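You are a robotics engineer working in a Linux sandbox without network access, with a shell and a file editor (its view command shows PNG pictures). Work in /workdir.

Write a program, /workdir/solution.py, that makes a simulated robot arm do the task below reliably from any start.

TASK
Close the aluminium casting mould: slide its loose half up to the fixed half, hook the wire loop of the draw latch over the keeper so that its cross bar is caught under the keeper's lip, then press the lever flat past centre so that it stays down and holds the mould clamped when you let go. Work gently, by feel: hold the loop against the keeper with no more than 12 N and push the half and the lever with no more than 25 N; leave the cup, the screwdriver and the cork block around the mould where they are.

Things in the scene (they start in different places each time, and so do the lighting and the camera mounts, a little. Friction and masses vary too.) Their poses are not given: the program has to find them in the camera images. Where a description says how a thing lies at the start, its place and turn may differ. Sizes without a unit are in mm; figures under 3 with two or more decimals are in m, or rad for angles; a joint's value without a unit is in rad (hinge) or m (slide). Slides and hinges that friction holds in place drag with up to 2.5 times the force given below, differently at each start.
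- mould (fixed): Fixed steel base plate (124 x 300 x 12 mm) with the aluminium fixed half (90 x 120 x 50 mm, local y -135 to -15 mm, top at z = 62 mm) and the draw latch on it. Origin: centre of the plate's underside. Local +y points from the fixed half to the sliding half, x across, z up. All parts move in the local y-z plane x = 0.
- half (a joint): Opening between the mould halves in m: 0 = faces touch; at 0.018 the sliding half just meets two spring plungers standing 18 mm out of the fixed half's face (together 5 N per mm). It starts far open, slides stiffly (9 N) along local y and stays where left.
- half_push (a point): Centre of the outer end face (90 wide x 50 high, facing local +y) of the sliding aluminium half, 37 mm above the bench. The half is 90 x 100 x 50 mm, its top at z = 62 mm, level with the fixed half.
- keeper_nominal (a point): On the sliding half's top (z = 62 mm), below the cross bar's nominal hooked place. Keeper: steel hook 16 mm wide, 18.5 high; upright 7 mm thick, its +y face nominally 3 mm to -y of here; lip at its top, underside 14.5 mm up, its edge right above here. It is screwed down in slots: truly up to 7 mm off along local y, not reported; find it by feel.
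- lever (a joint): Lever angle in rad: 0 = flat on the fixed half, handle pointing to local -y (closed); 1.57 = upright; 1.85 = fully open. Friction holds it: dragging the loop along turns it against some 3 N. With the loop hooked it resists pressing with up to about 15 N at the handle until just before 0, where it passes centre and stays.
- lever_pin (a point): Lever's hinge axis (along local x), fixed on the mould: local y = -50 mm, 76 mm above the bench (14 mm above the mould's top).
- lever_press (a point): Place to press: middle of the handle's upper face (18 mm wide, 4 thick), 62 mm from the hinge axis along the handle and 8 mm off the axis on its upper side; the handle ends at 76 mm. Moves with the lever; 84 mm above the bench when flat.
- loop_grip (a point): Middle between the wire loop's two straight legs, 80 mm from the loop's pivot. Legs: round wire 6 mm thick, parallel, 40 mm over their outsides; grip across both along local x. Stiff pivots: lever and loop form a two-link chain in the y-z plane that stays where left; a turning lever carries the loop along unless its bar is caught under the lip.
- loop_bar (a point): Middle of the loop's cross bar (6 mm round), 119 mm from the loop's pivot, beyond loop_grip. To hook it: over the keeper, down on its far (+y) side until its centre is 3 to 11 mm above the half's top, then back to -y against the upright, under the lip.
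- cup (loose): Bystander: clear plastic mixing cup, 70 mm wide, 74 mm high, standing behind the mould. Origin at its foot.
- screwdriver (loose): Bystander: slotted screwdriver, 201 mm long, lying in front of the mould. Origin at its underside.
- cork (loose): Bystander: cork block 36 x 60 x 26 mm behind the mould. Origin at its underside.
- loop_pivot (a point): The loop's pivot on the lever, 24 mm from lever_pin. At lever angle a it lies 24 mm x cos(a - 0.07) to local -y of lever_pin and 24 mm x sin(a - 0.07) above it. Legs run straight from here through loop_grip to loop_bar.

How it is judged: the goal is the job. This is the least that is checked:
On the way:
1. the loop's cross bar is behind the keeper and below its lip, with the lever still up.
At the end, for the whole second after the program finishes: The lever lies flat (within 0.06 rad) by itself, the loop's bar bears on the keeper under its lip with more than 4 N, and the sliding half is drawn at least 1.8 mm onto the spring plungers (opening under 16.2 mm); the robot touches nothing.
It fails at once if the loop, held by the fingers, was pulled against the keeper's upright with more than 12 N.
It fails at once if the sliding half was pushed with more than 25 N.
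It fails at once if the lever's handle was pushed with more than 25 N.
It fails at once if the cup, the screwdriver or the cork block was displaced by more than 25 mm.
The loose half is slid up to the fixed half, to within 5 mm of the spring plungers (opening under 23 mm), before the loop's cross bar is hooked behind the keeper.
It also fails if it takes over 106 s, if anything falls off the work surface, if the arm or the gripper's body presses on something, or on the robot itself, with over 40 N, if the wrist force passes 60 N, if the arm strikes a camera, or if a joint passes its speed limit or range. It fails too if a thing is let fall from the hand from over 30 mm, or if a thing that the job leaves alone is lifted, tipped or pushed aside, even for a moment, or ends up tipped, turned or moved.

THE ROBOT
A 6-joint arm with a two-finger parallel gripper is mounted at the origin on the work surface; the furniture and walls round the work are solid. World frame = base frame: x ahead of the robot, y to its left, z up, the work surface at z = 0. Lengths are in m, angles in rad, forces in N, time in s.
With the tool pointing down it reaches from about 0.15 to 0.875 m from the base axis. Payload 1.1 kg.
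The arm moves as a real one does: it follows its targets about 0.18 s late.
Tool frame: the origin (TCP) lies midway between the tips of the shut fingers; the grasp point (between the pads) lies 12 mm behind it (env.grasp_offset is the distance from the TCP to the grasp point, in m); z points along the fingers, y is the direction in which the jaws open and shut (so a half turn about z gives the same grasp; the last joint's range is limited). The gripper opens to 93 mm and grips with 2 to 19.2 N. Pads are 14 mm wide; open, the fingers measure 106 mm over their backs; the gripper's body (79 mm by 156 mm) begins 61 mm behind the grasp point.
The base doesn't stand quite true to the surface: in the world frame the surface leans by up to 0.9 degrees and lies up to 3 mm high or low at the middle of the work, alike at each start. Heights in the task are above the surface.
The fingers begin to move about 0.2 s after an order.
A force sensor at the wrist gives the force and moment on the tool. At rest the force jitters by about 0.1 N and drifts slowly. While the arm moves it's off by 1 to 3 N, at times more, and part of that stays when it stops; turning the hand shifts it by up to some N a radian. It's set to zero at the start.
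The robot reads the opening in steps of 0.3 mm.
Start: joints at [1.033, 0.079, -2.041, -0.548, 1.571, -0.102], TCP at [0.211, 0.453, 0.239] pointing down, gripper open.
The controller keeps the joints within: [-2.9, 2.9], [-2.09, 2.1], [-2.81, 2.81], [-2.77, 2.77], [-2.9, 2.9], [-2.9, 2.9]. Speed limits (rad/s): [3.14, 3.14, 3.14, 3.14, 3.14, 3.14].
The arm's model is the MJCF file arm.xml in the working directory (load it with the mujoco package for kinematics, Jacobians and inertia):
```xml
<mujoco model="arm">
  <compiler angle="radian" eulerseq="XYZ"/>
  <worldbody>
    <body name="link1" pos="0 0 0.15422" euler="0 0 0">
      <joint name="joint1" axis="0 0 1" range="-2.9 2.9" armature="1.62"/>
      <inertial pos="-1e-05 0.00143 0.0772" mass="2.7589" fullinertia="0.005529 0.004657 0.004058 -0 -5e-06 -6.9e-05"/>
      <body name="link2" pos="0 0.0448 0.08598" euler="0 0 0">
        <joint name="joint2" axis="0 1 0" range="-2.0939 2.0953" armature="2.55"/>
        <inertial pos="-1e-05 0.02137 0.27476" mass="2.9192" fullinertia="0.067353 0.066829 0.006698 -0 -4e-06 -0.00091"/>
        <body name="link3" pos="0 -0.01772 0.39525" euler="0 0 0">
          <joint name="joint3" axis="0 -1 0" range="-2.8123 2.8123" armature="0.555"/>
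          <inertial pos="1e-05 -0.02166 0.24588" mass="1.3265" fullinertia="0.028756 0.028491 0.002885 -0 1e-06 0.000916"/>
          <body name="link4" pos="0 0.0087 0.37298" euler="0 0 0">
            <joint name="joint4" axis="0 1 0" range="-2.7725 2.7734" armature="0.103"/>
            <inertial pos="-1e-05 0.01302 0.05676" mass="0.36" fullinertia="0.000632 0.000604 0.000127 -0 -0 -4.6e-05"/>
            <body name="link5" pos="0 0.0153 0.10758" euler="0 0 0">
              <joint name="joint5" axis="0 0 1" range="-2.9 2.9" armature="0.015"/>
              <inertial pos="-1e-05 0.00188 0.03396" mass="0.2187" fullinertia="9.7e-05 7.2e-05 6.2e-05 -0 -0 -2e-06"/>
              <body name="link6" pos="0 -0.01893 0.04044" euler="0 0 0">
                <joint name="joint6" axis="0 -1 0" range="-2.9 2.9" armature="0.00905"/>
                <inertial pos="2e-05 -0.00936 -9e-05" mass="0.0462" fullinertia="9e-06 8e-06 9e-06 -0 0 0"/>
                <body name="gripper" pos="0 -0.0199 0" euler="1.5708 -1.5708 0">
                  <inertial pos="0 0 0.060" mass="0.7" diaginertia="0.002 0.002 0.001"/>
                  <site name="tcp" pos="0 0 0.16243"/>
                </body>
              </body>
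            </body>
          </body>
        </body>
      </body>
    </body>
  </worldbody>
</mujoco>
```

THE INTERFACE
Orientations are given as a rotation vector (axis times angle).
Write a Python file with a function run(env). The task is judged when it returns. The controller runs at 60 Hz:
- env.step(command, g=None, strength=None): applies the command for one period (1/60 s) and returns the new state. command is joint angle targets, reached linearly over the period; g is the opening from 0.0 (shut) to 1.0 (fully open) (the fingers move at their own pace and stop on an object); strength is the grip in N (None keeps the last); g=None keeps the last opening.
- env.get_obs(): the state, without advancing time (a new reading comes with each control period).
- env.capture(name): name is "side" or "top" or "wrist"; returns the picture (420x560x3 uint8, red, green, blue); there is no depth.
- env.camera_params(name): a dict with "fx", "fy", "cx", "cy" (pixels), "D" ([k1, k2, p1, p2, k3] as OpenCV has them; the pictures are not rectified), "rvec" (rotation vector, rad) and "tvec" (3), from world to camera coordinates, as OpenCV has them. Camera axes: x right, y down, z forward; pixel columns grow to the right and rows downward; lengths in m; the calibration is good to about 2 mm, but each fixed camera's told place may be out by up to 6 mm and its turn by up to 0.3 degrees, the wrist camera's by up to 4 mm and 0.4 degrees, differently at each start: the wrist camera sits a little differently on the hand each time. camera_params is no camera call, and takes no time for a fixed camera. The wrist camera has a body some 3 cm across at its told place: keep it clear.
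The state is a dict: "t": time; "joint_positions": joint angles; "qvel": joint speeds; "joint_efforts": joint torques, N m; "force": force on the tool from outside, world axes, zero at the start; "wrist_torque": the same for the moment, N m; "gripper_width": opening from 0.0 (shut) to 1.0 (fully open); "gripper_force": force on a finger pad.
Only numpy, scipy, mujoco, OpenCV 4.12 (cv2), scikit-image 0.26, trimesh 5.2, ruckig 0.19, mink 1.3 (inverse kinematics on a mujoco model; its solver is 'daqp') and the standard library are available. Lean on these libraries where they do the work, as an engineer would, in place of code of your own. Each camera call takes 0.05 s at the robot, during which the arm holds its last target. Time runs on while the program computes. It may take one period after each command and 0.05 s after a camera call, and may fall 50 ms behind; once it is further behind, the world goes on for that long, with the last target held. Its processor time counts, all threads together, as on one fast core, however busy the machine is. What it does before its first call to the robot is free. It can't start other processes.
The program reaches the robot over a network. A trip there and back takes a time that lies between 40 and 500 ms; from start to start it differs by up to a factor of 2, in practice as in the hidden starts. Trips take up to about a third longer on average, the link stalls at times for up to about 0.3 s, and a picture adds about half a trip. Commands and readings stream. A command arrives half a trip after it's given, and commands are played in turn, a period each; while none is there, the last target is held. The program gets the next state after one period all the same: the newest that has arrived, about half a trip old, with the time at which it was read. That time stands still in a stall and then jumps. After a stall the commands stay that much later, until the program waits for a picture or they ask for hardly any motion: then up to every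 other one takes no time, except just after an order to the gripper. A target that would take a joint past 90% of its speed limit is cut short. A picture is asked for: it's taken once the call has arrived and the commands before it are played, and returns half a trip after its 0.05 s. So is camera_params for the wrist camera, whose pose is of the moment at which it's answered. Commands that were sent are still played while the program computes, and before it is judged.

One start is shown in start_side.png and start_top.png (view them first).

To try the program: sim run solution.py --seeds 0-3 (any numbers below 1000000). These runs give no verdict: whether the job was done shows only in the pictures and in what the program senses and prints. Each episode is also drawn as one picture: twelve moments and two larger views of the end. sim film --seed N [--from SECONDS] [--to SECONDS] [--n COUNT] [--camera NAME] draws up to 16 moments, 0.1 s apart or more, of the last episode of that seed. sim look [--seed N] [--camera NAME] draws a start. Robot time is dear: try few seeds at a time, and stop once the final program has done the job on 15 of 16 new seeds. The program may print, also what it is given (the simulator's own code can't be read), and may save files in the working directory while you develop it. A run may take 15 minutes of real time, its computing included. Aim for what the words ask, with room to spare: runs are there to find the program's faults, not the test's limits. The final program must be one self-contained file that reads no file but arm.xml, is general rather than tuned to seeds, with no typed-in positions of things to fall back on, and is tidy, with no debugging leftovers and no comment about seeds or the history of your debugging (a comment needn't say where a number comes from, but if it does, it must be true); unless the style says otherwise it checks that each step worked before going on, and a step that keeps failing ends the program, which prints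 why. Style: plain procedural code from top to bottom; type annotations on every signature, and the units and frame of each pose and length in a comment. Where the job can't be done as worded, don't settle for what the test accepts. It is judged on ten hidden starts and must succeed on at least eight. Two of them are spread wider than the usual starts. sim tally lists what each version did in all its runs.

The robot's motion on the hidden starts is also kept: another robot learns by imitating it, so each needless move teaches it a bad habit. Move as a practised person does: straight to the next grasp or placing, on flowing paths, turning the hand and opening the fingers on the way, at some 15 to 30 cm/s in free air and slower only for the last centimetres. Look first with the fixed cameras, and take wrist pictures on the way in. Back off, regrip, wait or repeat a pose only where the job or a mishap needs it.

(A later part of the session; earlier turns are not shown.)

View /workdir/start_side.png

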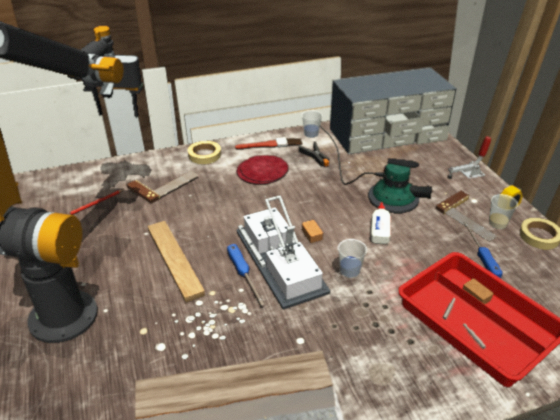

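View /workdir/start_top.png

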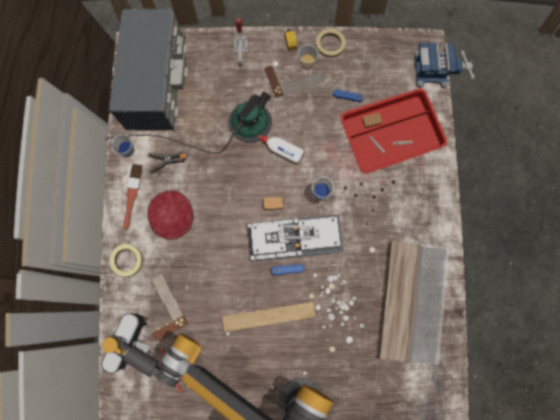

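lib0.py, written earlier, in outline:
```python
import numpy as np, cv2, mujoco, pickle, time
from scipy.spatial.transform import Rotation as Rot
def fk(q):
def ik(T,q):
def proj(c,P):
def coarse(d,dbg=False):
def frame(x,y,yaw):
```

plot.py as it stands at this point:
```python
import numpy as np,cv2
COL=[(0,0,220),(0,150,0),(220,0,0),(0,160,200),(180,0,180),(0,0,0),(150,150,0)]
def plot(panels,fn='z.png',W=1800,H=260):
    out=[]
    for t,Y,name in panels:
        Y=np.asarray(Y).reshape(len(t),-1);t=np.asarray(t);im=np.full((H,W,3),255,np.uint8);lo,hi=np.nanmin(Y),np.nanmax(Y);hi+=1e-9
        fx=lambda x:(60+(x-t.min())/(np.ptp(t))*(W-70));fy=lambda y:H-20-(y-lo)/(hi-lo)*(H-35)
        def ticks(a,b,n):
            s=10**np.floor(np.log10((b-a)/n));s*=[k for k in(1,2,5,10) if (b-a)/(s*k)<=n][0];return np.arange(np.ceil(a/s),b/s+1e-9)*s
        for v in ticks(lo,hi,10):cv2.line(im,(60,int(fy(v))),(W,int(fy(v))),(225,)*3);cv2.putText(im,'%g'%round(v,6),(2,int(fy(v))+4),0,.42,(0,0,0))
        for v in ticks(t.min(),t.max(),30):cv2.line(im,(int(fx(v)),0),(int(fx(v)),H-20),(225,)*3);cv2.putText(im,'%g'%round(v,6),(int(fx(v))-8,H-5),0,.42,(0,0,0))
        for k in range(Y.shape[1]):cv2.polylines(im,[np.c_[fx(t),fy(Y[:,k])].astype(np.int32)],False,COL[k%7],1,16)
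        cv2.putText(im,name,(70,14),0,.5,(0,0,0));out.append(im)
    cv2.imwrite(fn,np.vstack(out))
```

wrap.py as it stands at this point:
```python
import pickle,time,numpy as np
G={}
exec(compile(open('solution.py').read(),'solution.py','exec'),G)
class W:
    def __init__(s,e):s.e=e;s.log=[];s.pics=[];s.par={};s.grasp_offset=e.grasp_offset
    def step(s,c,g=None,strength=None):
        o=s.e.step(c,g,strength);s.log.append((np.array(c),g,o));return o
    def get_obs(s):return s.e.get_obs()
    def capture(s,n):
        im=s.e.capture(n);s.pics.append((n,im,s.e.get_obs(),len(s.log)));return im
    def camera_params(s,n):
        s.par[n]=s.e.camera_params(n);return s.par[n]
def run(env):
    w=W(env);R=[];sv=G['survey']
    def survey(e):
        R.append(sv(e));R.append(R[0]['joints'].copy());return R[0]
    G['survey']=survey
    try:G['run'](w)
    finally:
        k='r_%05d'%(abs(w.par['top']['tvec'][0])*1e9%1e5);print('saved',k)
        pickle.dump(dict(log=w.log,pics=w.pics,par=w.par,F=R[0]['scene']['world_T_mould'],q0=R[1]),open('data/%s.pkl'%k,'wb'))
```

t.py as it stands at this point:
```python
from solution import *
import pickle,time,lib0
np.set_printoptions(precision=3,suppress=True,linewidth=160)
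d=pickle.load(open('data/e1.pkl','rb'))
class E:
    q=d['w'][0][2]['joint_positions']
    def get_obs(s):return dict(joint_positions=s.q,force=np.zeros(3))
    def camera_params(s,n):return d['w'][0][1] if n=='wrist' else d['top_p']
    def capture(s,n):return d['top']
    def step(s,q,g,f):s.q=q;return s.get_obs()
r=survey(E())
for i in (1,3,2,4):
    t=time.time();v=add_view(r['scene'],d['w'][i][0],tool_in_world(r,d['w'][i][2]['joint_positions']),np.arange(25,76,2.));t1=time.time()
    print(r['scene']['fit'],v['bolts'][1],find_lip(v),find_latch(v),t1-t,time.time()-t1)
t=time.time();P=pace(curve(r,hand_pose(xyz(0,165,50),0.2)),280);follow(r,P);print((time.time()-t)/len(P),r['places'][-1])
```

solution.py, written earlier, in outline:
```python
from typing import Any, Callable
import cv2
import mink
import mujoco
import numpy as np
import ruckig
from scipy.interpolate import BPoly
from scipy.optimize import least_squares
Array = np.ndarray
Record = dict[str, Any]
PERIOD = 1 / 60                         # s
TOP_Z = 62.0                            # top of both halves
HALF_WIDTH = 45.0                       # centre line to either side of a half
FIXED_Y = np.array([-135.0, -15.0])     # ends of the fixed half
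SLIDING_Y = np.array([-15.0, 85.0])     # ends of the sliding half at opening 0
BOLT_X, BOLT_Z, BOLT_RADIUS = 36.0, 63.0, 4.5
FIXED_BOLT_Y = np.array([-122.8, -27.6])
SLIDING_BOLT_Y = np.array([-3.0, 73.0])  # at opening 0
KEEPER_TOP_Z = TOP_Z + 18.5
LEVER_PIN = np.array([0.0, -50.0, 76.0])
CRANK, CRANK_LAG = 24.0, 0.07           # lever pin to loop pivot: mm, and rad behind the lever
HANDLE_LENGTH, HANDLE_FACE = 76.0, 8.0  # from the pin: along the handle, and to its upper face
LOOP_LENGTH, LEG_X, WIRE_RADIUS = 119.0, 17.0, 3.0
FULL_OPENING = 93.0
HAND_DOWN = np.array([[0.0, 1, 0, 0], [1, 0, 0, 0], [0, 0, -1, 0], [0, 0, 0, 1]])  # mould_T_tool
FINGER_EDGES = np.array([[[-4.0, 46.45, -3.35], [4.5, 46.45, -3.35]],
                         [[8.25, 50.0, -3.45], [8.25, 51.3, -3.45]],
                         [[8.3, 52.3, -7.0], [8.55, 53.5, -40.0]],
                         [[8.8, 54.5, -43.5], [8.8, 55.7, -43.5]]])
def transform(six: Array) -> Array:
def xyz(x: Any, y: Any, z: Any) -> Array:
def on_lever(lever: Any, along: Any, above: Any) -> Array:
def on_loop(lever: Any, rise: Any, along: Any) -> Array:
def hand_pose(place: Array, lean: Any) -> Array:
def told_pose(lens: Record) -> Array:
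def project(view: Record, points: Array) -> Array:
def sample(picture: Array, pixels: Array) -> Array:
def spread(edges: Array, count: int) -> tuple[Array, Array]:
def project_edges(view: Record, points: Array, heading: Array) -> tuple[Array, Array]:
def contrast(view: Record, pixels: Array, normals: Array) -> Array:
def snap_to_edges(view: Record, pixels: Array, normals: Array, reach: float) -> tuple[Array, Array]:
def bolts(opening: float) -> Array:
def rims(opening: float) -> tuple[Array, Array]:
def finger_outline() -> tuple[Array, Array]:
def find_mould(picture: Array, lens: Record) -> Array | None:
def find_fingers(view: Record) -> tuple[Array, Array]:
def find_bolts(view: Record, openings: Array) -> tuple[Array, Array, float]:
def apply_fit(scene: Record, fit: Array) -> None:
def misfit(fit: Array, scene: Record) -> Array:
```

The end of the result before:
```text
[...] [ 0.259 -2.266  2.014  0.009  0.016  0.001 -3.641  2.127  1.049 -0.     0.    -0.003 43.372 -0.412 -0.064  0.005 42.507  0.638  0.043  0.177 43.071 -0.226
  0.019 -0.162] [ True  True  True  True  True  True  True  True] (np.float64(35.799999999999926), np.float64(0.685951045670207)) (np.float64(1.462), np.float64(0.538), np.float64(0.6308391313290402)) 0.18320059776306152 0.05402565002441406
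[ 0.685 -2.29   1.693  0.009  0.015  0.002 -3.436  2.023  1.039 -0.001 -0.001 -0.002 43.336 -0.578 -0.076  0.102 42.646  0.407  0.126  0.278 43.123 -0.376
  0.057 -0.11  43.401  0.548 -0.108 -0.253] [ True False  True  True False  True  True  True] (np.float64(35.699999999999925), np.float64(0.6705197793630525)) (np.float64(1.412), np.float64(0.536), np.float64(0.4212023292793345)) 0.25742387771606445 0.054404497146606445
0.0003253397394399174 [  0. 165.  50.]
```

```bash
cd /workdir; cat > show.py <<'E'
import sys,pickle,glob,os
from lib0 import *
from plot import plot
def load(k):
    d=pickle.load(open('data/r_%s.pkl'%k,'rb'));L=d['log'];Fi=np.linalg.inv(d['F'])
    def pp(q):
        T=Fi@fk(q);return np.r_[T[:3,3],np.arctan2(-T[1,2],-T[2,2])]
    d['t']=np.array([o['t'] for c,g,o in L]);d['C']=np.array([pp(c) for c,g,o in L]);d['P']=np.array([pp(o['joint_positions']) for c,g,o in L])
    d['f']=np.array([Fi[:3,:3]@o['force'] for c,g,o in L]);d['m']=np.array([Fi[:3,:3]@o['wrist_torque'] for c,g,o in L]);d['g']=np.array([[g*93,o['gripper_width']*93,o['gripper_force']] for c,g,o in L]);return d
if __name__=='__main__':
    d=load(sys.argv[1]);a,b=map(float,sys.argv[2:4]);s=(d['t']>a)&(d['t']<b);t=d['t'][s]
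    plot([(t,np.c_[d['C'][s,i],d['P'][s,i]],'xyzl'[i]) for i in range(4)]+[(t,d['f'][s],'F'),(t,d['m'][s],'M'),(t,d['g'][s],'g')],sys.argv[4] if len(sys.argv)>4 else 'z.png',1500,190)
E
sim run wrap.py --seeds 2-3
```

```text
seed 2: ran (14.14 s, 0.39 s of it while the program computed)
  peaks (forces smoothed over 0.04 s; joint_speed as a share of its limit): {'wrist_N': 15.35, 'joint_speed': 0.2}
  printed:
    [-6.2960e+00 -9.3000e+00  3.2600e-01  1.0000e-03  1.3000e-02  1.1000e-02
     -3.5500e-01  3.1210e+00  2.0870e+00  0.0000e+00  2.0000e-03  4.0000e-03
      6.0626e+01 -5.0000e-03 -7.0000e-03  3.0000e-03] (np.float64(40.399999999999906), np.float64(0.4277505374611667))
    [-5.9750e+00 -7.7310e+00  5.0800e-01  7.0000e-03  1.0000e-02  1.2000e-02
     -1.3200e-01  3.0870e+00  2.0790e+00  0.0000e+00  1.0000e-03  4.0000e-03
      6.0426e+01  6.1000e-02 -2.3700e-01  1.2100e-01  2.7948e+01 -6.5000e-02
      2.3200e-01 -1.1600e-01] (np.float64(21.199999999999978), np.float64(0.6214639754510433)) (np.float64(1.509), np.float64(0.508), np.float64(0.5994063971220602))
    saved r_43205
seed 3: ran (13.18 s, 0.39 s of it while the program computed)
  peaks (forces smoothed over 0.04 s; joint_speed as a share of its limit): {'wrist_N': 13.67, 'joint_speed': 0.25}
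  printed:
    [-2.5300e+00  9.1050e+00  7.7900e-01  6.0000e-03  1.7000e-02 -1.0000e-02
     -7.3200e-01  4.8100e-01 -5.8000e-01 -2.0000e-03  1.0000e-03 -2.0000e-03
      4.6478e+01 -2.0000e-03  6.0000e-03  8.0000e-03] (np.float64(38.89999999999991), np.float64(0.7319257951426884))
    [-2.2170e+00  9.6420e+00  9.2000e-02  1.3000e-02  1.6000e-02 -8.0000e-03
     -4.8100e-01  2.7400e-01 -5.7300e-01 -3.0000e-03 -1.0000e-03 -1.0000e-03
      4.6996e+01  4.0000e-03 -1.1800e-01  3.5000e-01  3.1092e+01 -5.0000e-03
      1.2500e-01 -3.5000e-01] (np.float64(22.399999999999974), np.float64(0.5113730732104451)) (np.float64(1.5790000000000002), np.float64(0.38), np.float64(0.5227914663985067))
    saved r_45966
seed 2 drawn, picture: /workdir/pics/film_7_2.png
seed 3 drawn, picture: /workdir/pics/film_7_3.png
2 run
```

```bash
cd /workdir; python show.py 43205 4.8 11.5; python -c "
import pickle,cv2,numpy as np
R=[np.hstack([p[1][...,::-1] for p in pickle.load(open('data/r_%s.pkl'%k,'rb'))['pics'][1:]]) for k in ('43205','45966')]
cv2.imwrite('z2.png',cv2.resize(np.vstack(R),None,fx=1.7,fy=1.7,interpolation=2))"
```

View /workdir/z.png

View /workdir/z2.png

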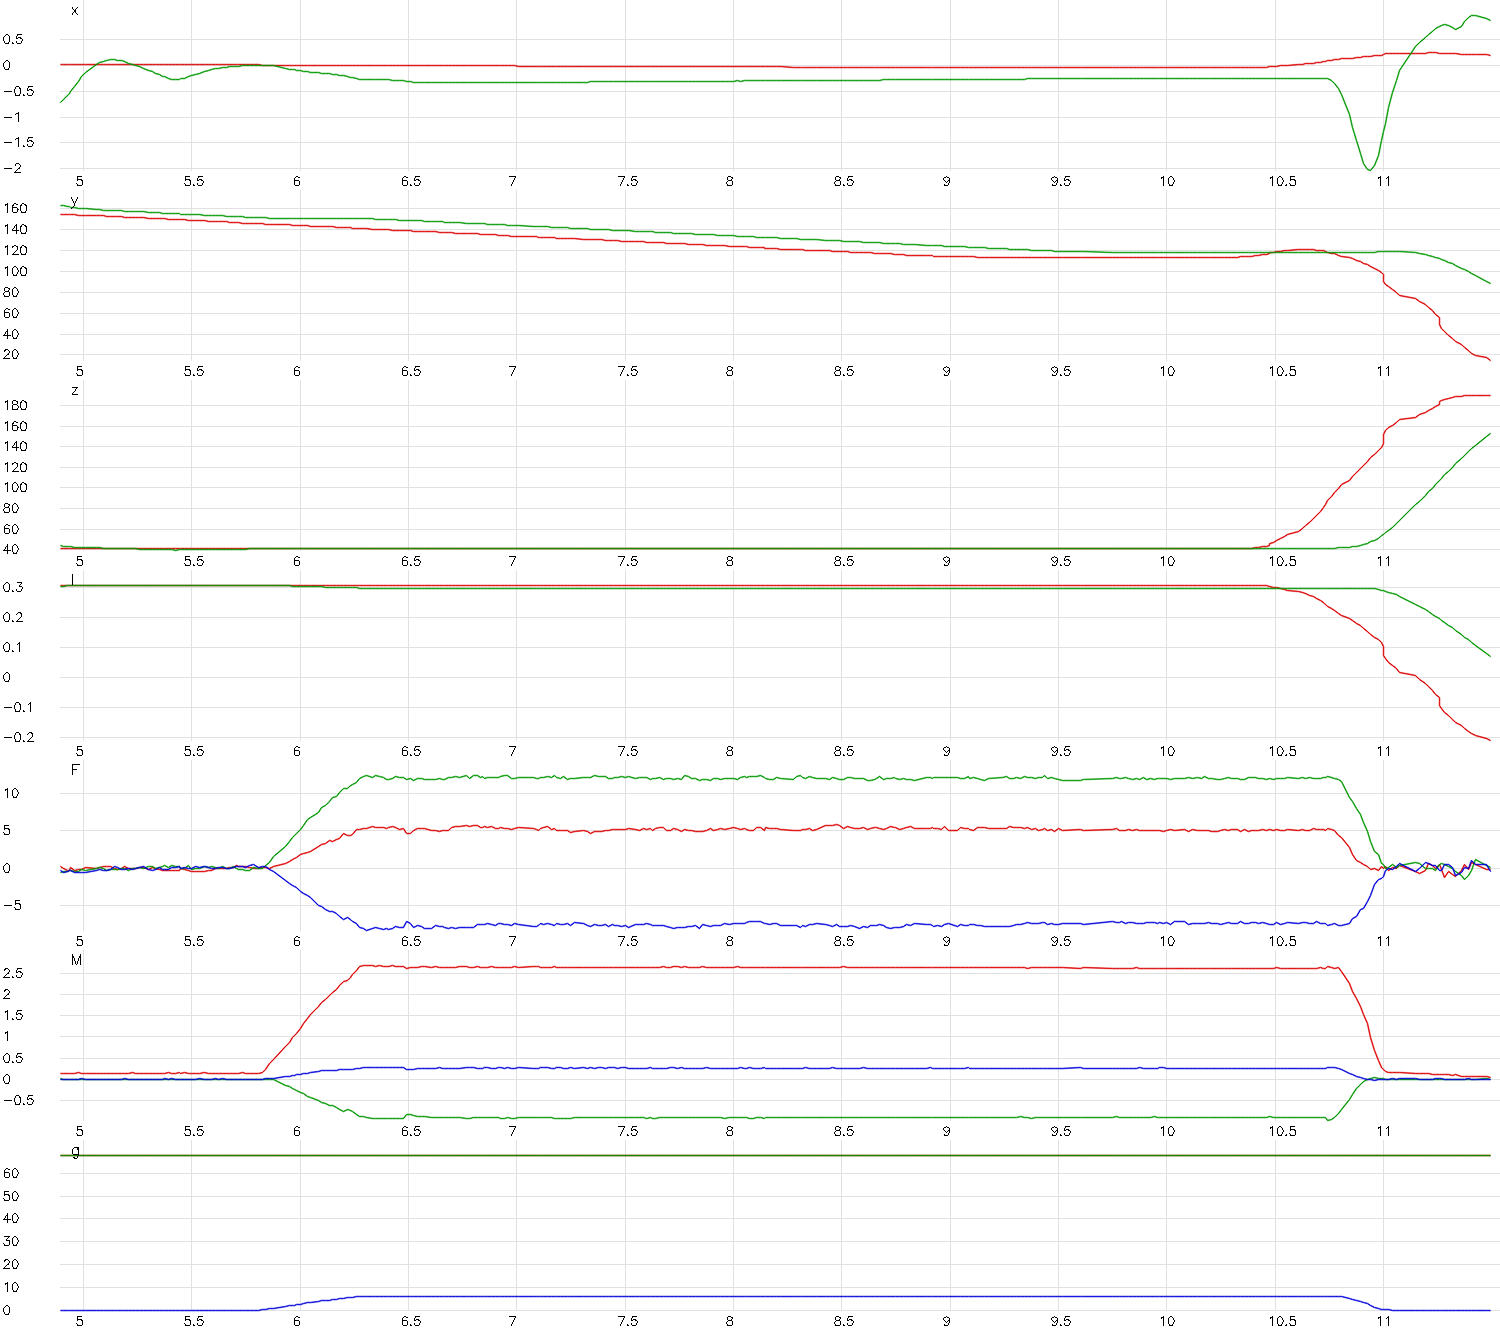

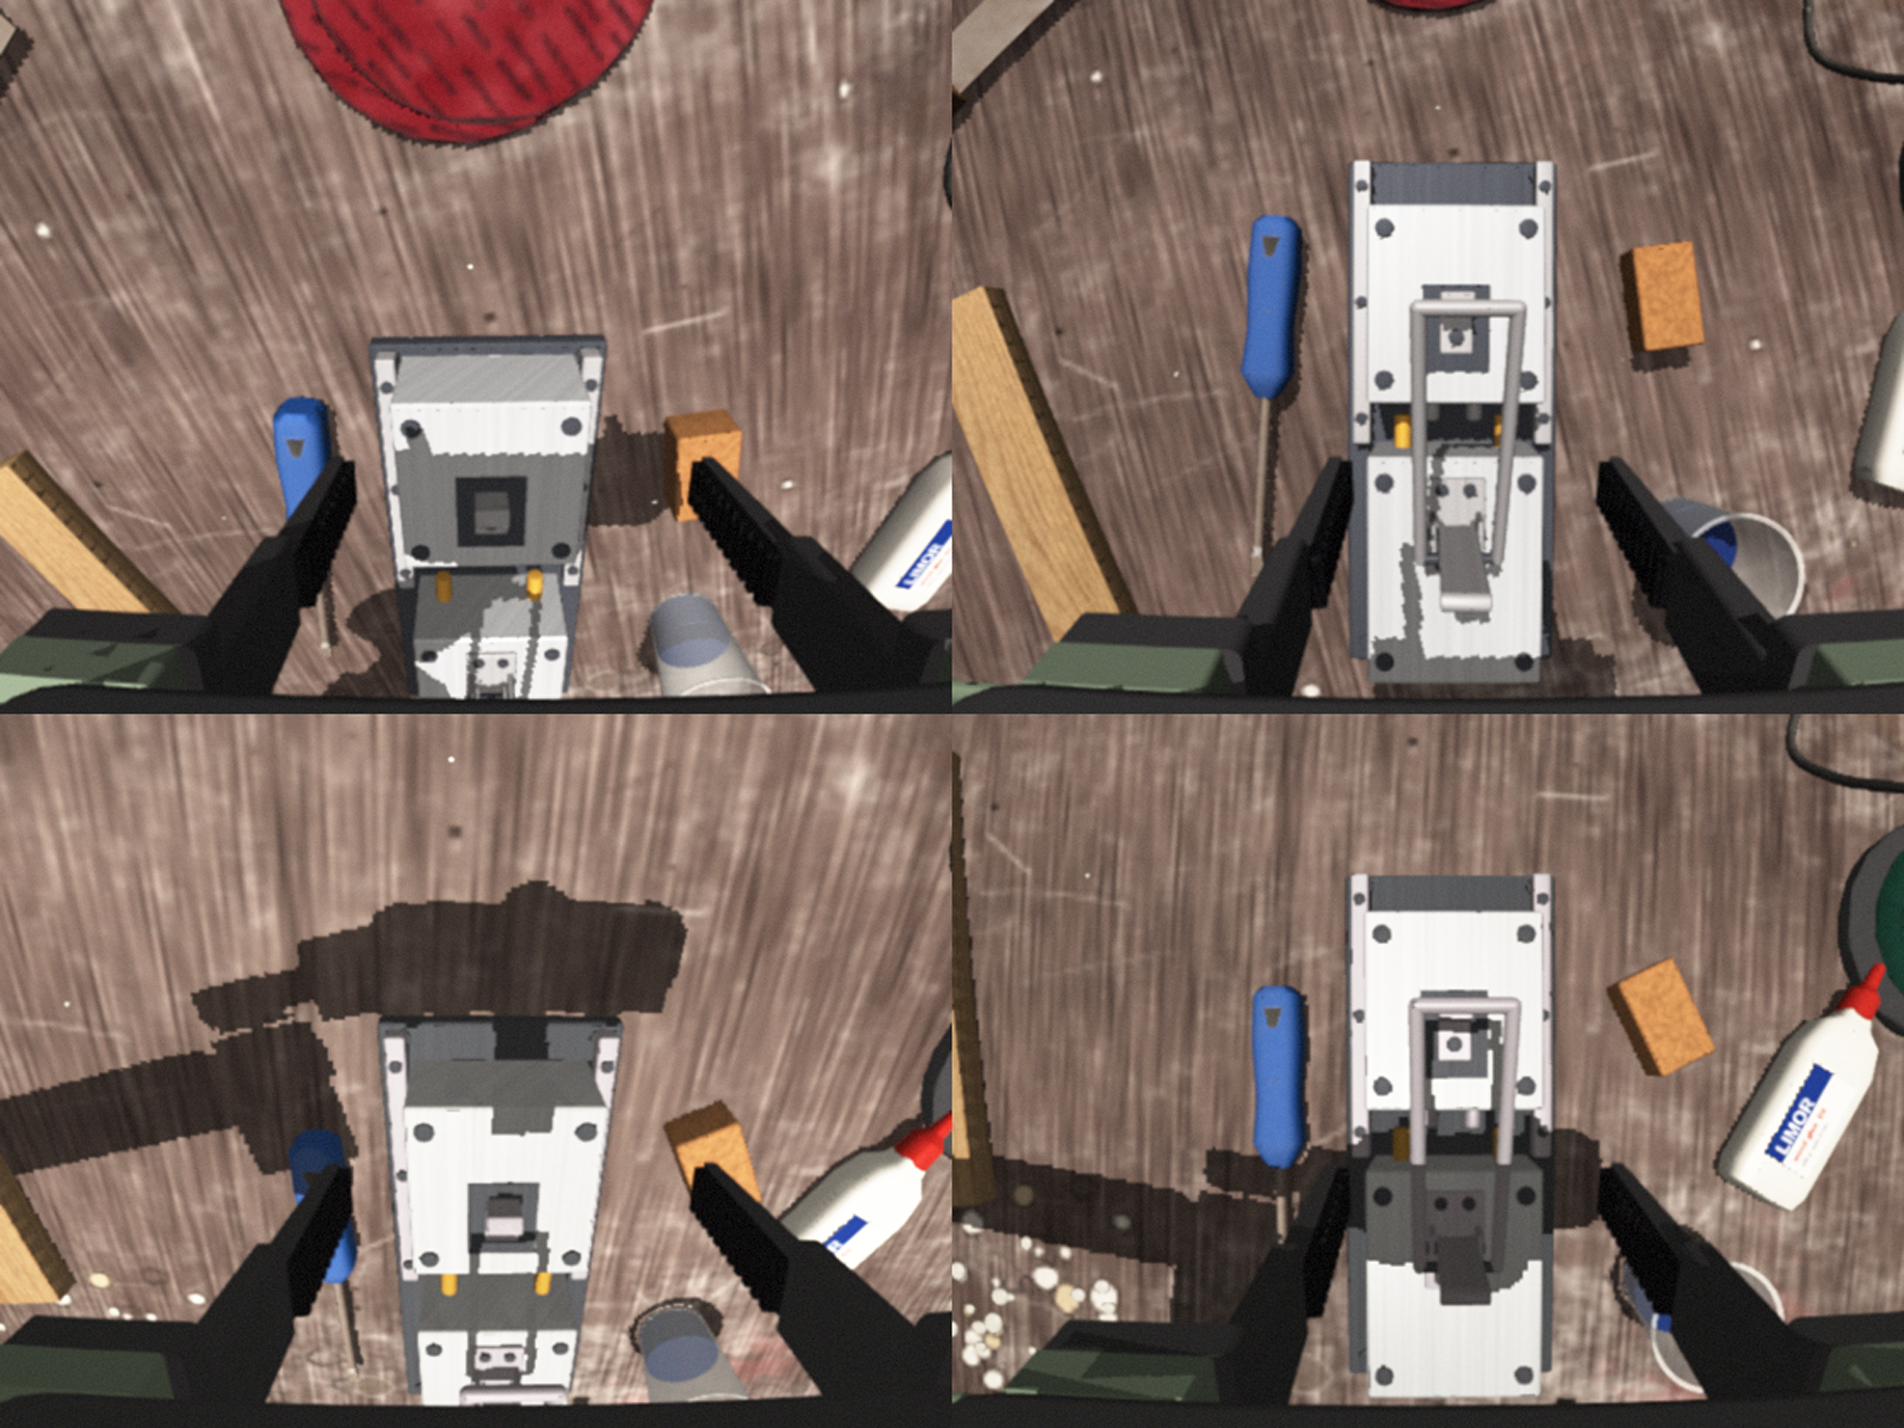

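```bash
cd /workdir; cat > t.py <<'E'
from show import *
np.set_printoptions(precision=4,suppress=True,linewidth=160)
pan=[]
for k in ('43205','45966'):
    d=load(k);L=d['log'];C=np.array([c for c,g,o in L]);Q=np.array([o['joint_positions'] for c,g,o in L]);Tq=np.array([o['joint_efforts'] for c,g,o in L])
    still=np.where((abs(np.diff(C,axis=0)).max(1)==0)&(d['f'][1:,1]>5))[0];i=still[-1]
    fk(Q[i]);mujoco.mj_forward(M,D);J=np.zeros((6,6));mujoco.mj_jacSite(M,D,J[:3],J[3:],0)
    f=np.mean([o['force'] for c,g,o in L[i-8:i]],0);tau=Tq[i-8:i].mean(0)-D.qfrc_bias
    print(Q[i],d['f'][i],d['C'][i]-d['P'][i],d['P'][i]);print('dq',C[i]-Q[i]);print('JTf',-J[:3].T@f);print('tau',tau);print('K',tau/(C[i]-Q[i]),-J[:3].T@f/(C[i]-Q[i]))
    j=np.argmax(d['f'][:,1]>3);print(np.c_[d['t'],d['P'][:,:3],d['f']][j-12:j+40:3])
    s=slice(still[0]+25,i);pan.append((d['t'][s],(C-Q)[s],k))
plot(pan)
E
python t.py
```

```text
[ 0.3606  0.6773 -1.7675 -0.6956  1.3429 -0.9422] [ 5.14   11.9077 -7.3914] [ 0.2134 -4.4546 -0.4949  0.0109] [ -0.2533 118.1516  41.5909   0.2954]
dq [-0.0034 -0.0013 -0.0036  0.0042 -0.009  -0.0001]
JTf [-4.1235 -2.2025 -2.9791  1.5923 -1.6103 -0.    ]
tau [-5.6491 -4.9963 -3.8826  1.3183 -1.7383 -0.1137]
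K [1681.7994 3902.8255 1090.4829  315.2631  192.7176  805.6966] [1227.5964 1720.4802  836.7066  380.7901  178.5248    0.0574]
[[  5.7167  -0.0107 152.3058  40.6453   0.1932  -0.1379   0.2319]
 [  5.75    -0.0024 151.9784  40.6917   0.198   -0.2888   0.1025]
 [  5.8083   0.0049 151.4008  40.7488   0.0306   0.0234   0.0569]
 [  5.8583   0.001  151.0192  40.8035  -0.0018   0.7439  -0.1288]
 [  5.95    -0.0685 150.8335  40.9347   0.8502   3.636   -2.0389]
 [  5.9833  -0.0903 150.7806  40.9659   1.4602   4.6195  -2.5571]
 [  6.0333  -0.1164 150.7024  41.0123   2.1171   6.5129  -3.6149]
 [  6.1     -0.1473 150.6381  41.0659   3.1886   8.1294  -5.1016]
 [  6.15    -0.1697 150.5955  41.1017   3.5429   9.3809  -5.7125]
 [  6.2     -0.1954 150.5571  41.146    4.6147  10.5888  -6.8626]
 [  6.2333  -0.2337 150.536   41.1809   4.4376  11.0104  -6.7772]
 [  6.275   -0.2643 150.5068  41.2265   5.2324  11.9484  -7.9228]
 [  6.3333  -0.2768 150.2168  41.2398   5.6347  12.044   -8.061 ]
 [  6.3833  -0.2789 149.8066  41.2448   5.3734  12.0287  -8.0756]
 [  6.425   -0.2796 149.4213  41.2483   5.5711  11.951   -8.0424]
 [  6.475   -0.2813 148.9473  41.2557   5.321   12.122   -7.9135]
 [  6.525   -0.3218 148.4973  41.2903   5.0466  11.6931  -7.8164]
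 [  6.575   -0.3345 148.0363  41.3079   5.2723  11.8664  -8.0362]]
[ 0.2383  0.6957 -1.7953 -0.8483  1.2973 -1.3717] [ 1.5777 12.0266 -2.2303] [ 0.1875 -5.8299  0.5616  0.0124] [ -0.2406 120.6107  41.2644   0.295 ]
dq [-0.0055 -0.001  -0.0016  0.0015 -0.0124 -0.0007]
JTf [-7.1252 -0.454  -1.2447  0.5324 -2.3419 -0.    ]
tau [-8.5085 -2.785  -2.442   0.3317 -2.3954 -0.202 ]
K [1544.0195 2881.5225 1480.3216  219.7717  193.6934  299.6126] [1293.0072  469.7038  754.5125  352.7312  189.3658    0.0108]
[[  6.2167  -0.1979 137.1381  40.999   -0.5203   0.0294  -0.1479]
 [  6.2917  -0.1977 136.5357  40.8886  -0.3029   1.5668   0.2667]
 [  6.3333  -0.1749 136.4656  40.8627  -0.5657   2.1806   0.5201]
 [  6.3333  -0.1749 136.4656  40.8627  -0.5657   2.1806   0.5201]
 [  6.375   -0.1787 136.4102  40.862   -0.5901   3.0968   0.4638]
 [  6.425   -0.2127 136.3492  40.9282  -0.092    3.9416  -0.0167]
 [  6.5417  -0.2735 136.2133  41.033    0.8558   6.9282  -1.3754]
 [  6.5667  -0.2782 136.1947  41.0405   0.9643   7.5243  -1.2405]
 [  6.6167  -0.2834 136.163   41.0485   1.2398   8.3444  -1.345 ]
 [  6.6917  -0.2881 136.1201  41.0643   1.2022   9.7265  -1.7609]
 [  6.7417  -0.2918 136.0929  41.0741   1.4979  10.4152  -1.7768]
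 [  6.8     -0.2963 136.0626  41.0834   1.5336  11.1753  -2.0003]
 [  6.85    -0.2989 136.038   41.0954   1.5474  12.2424  -2.3175]
 [  6.9     -0.3059 135.8319  41.1051   1.8945  12.1859  -2.634 ]
 [  6.95    -0.3065 135.453   41.1095   1.7283  12.3567  -2.6092]
 [  6.9667  -0.3067 135.3068  41.11     1.9019  12.3483  -2.4169]
 [  6.9833  -0.3056 135.1578  41.1129   1.8936  12.3384  -2.4296]
 [  7.0333  -0.304  134.6917  41.1173   1.7769  11.822   -2.5027]]
```

```bash
cd /workdir; cat > rep.py <<'E'
from solution import *
import pickle,time,sys,glob,os
np.set_printoptions(precision=3,suppress=True,linewidth=170)
def keys():return [f[7:12] for f in sorted(glob.glob('data/r_*'),key=os.path.getmtime)]
def replay(k,n=2):
    d=pickle.load(open('data/r_%s.pkl'%k,'rb'))
    class E:
        grasp_offset=.0115
        def get_obs(s):return dict(joint_positions=d['q0'])
        def camera_params(s,n):return d['par'][n]
        def capture(s,n):return d['pics'][0][1]
    r=survey(E());r['d']=d
    for p,o in zip([p for p in d['pics'] if p[0]=='wrist'][:n],[np.arange(25,76,2.),np.arange(14,36,2.)]+[np.arange(0,24,2.)]*5):
        v=add_view(r['scene'],p[1],tool_in_world(r,p[2]['joint_positions']),o);v['im']=p[1]
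    return r
E
cat > t.py <<'E'
from rep import *
import show
out=[]
for k in keys():
    r=replay(k)
    for v in r['scene']['views']:
        im=sample(v['im'],project(v,xyz(np.arange(-25,25,.125),np.arange(65,-15,-.125)[:,None]+v['opening'],62.5)))[...,::-1].copy()
        for y in range(-10,65,10):cv2.putText(im,'-%d'%y,(0,(65-y)*8+4),0,.5,(0,0,255))
        out.append(im)
    d=show.load(k);i=np.argmax(d['g'][:,0]<90);print(np.c_[d['t'],d['g']][i:i+70:4])
cv2.imwrite('z.png',np.hstack(out))
E
python t.py
```

View /workdir/z.png

```text
[[ 3.925 68.    92.889  0.   ]
 [ 3.992 68.    92.889  0.   ]
 [ 4.042 68.    92.889  0.   ]
 [ 4.108 68.    92.889  0.   ]
 [ 4.175 68.    92.889  0.   ]
 [ 4.225 68.    92.889  0.   ]
 [ 4.292 68.    92.889  0.   ]
 [ 4.408 68.    92.589  0.   ]
 [ 4.467 68.    82.969  0.   ]
 [ 4.533 68.    71.846  0.   ]
 [ 4.6   68.    68.84   0.   ]
 [ 4.65  68.    68.239  0.   ]
 [ 4.717 68.    67.938  0.   ]
 [ 4.783 68.    67.938  0.   ]
 [ 4.85  68.    67.938  0.   ]
 [ 4.942 68.    67.938  0.   ]
 [ 4.992 68.    67.938  0.   ]
 [ 5.058 68.    67.938  0.   ]]
[[ 3.567 68.    92.889  0.   ]
 [ 3.642 68.    92.889  0.   ]
 [ 3.708 68.    92.889  0.   ]
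 [ 3.775 68.    92.889  0.   ]
 [ 3.842 68.    92.889  0.   ]
 [ 3.9   68.    92.889  0.   ]
 [ 3.967 68.    92.889  0.   ]
 [ 4.05  68.    86.576  0.   ]
 [ 4.083 68.    79.061  0.   ]
 [ 4.15  68.    70.644  0.   ]
 [ 4.175 68.    69.441  0.   ]
 [ 4.317 68.    67.938  0.   ]
 [ 4.367 68.    67.938  0.   ]
 [ 4.433 68.    67.938  0.   ]
 [ 4.5   68.    67.938  0.   ]
 [ 4.575 68.    67.938  0.   ]
 [ 4.642 68.    67.938  0.   ]
 [ 4.717 68.    67.938  0.   ]]
```

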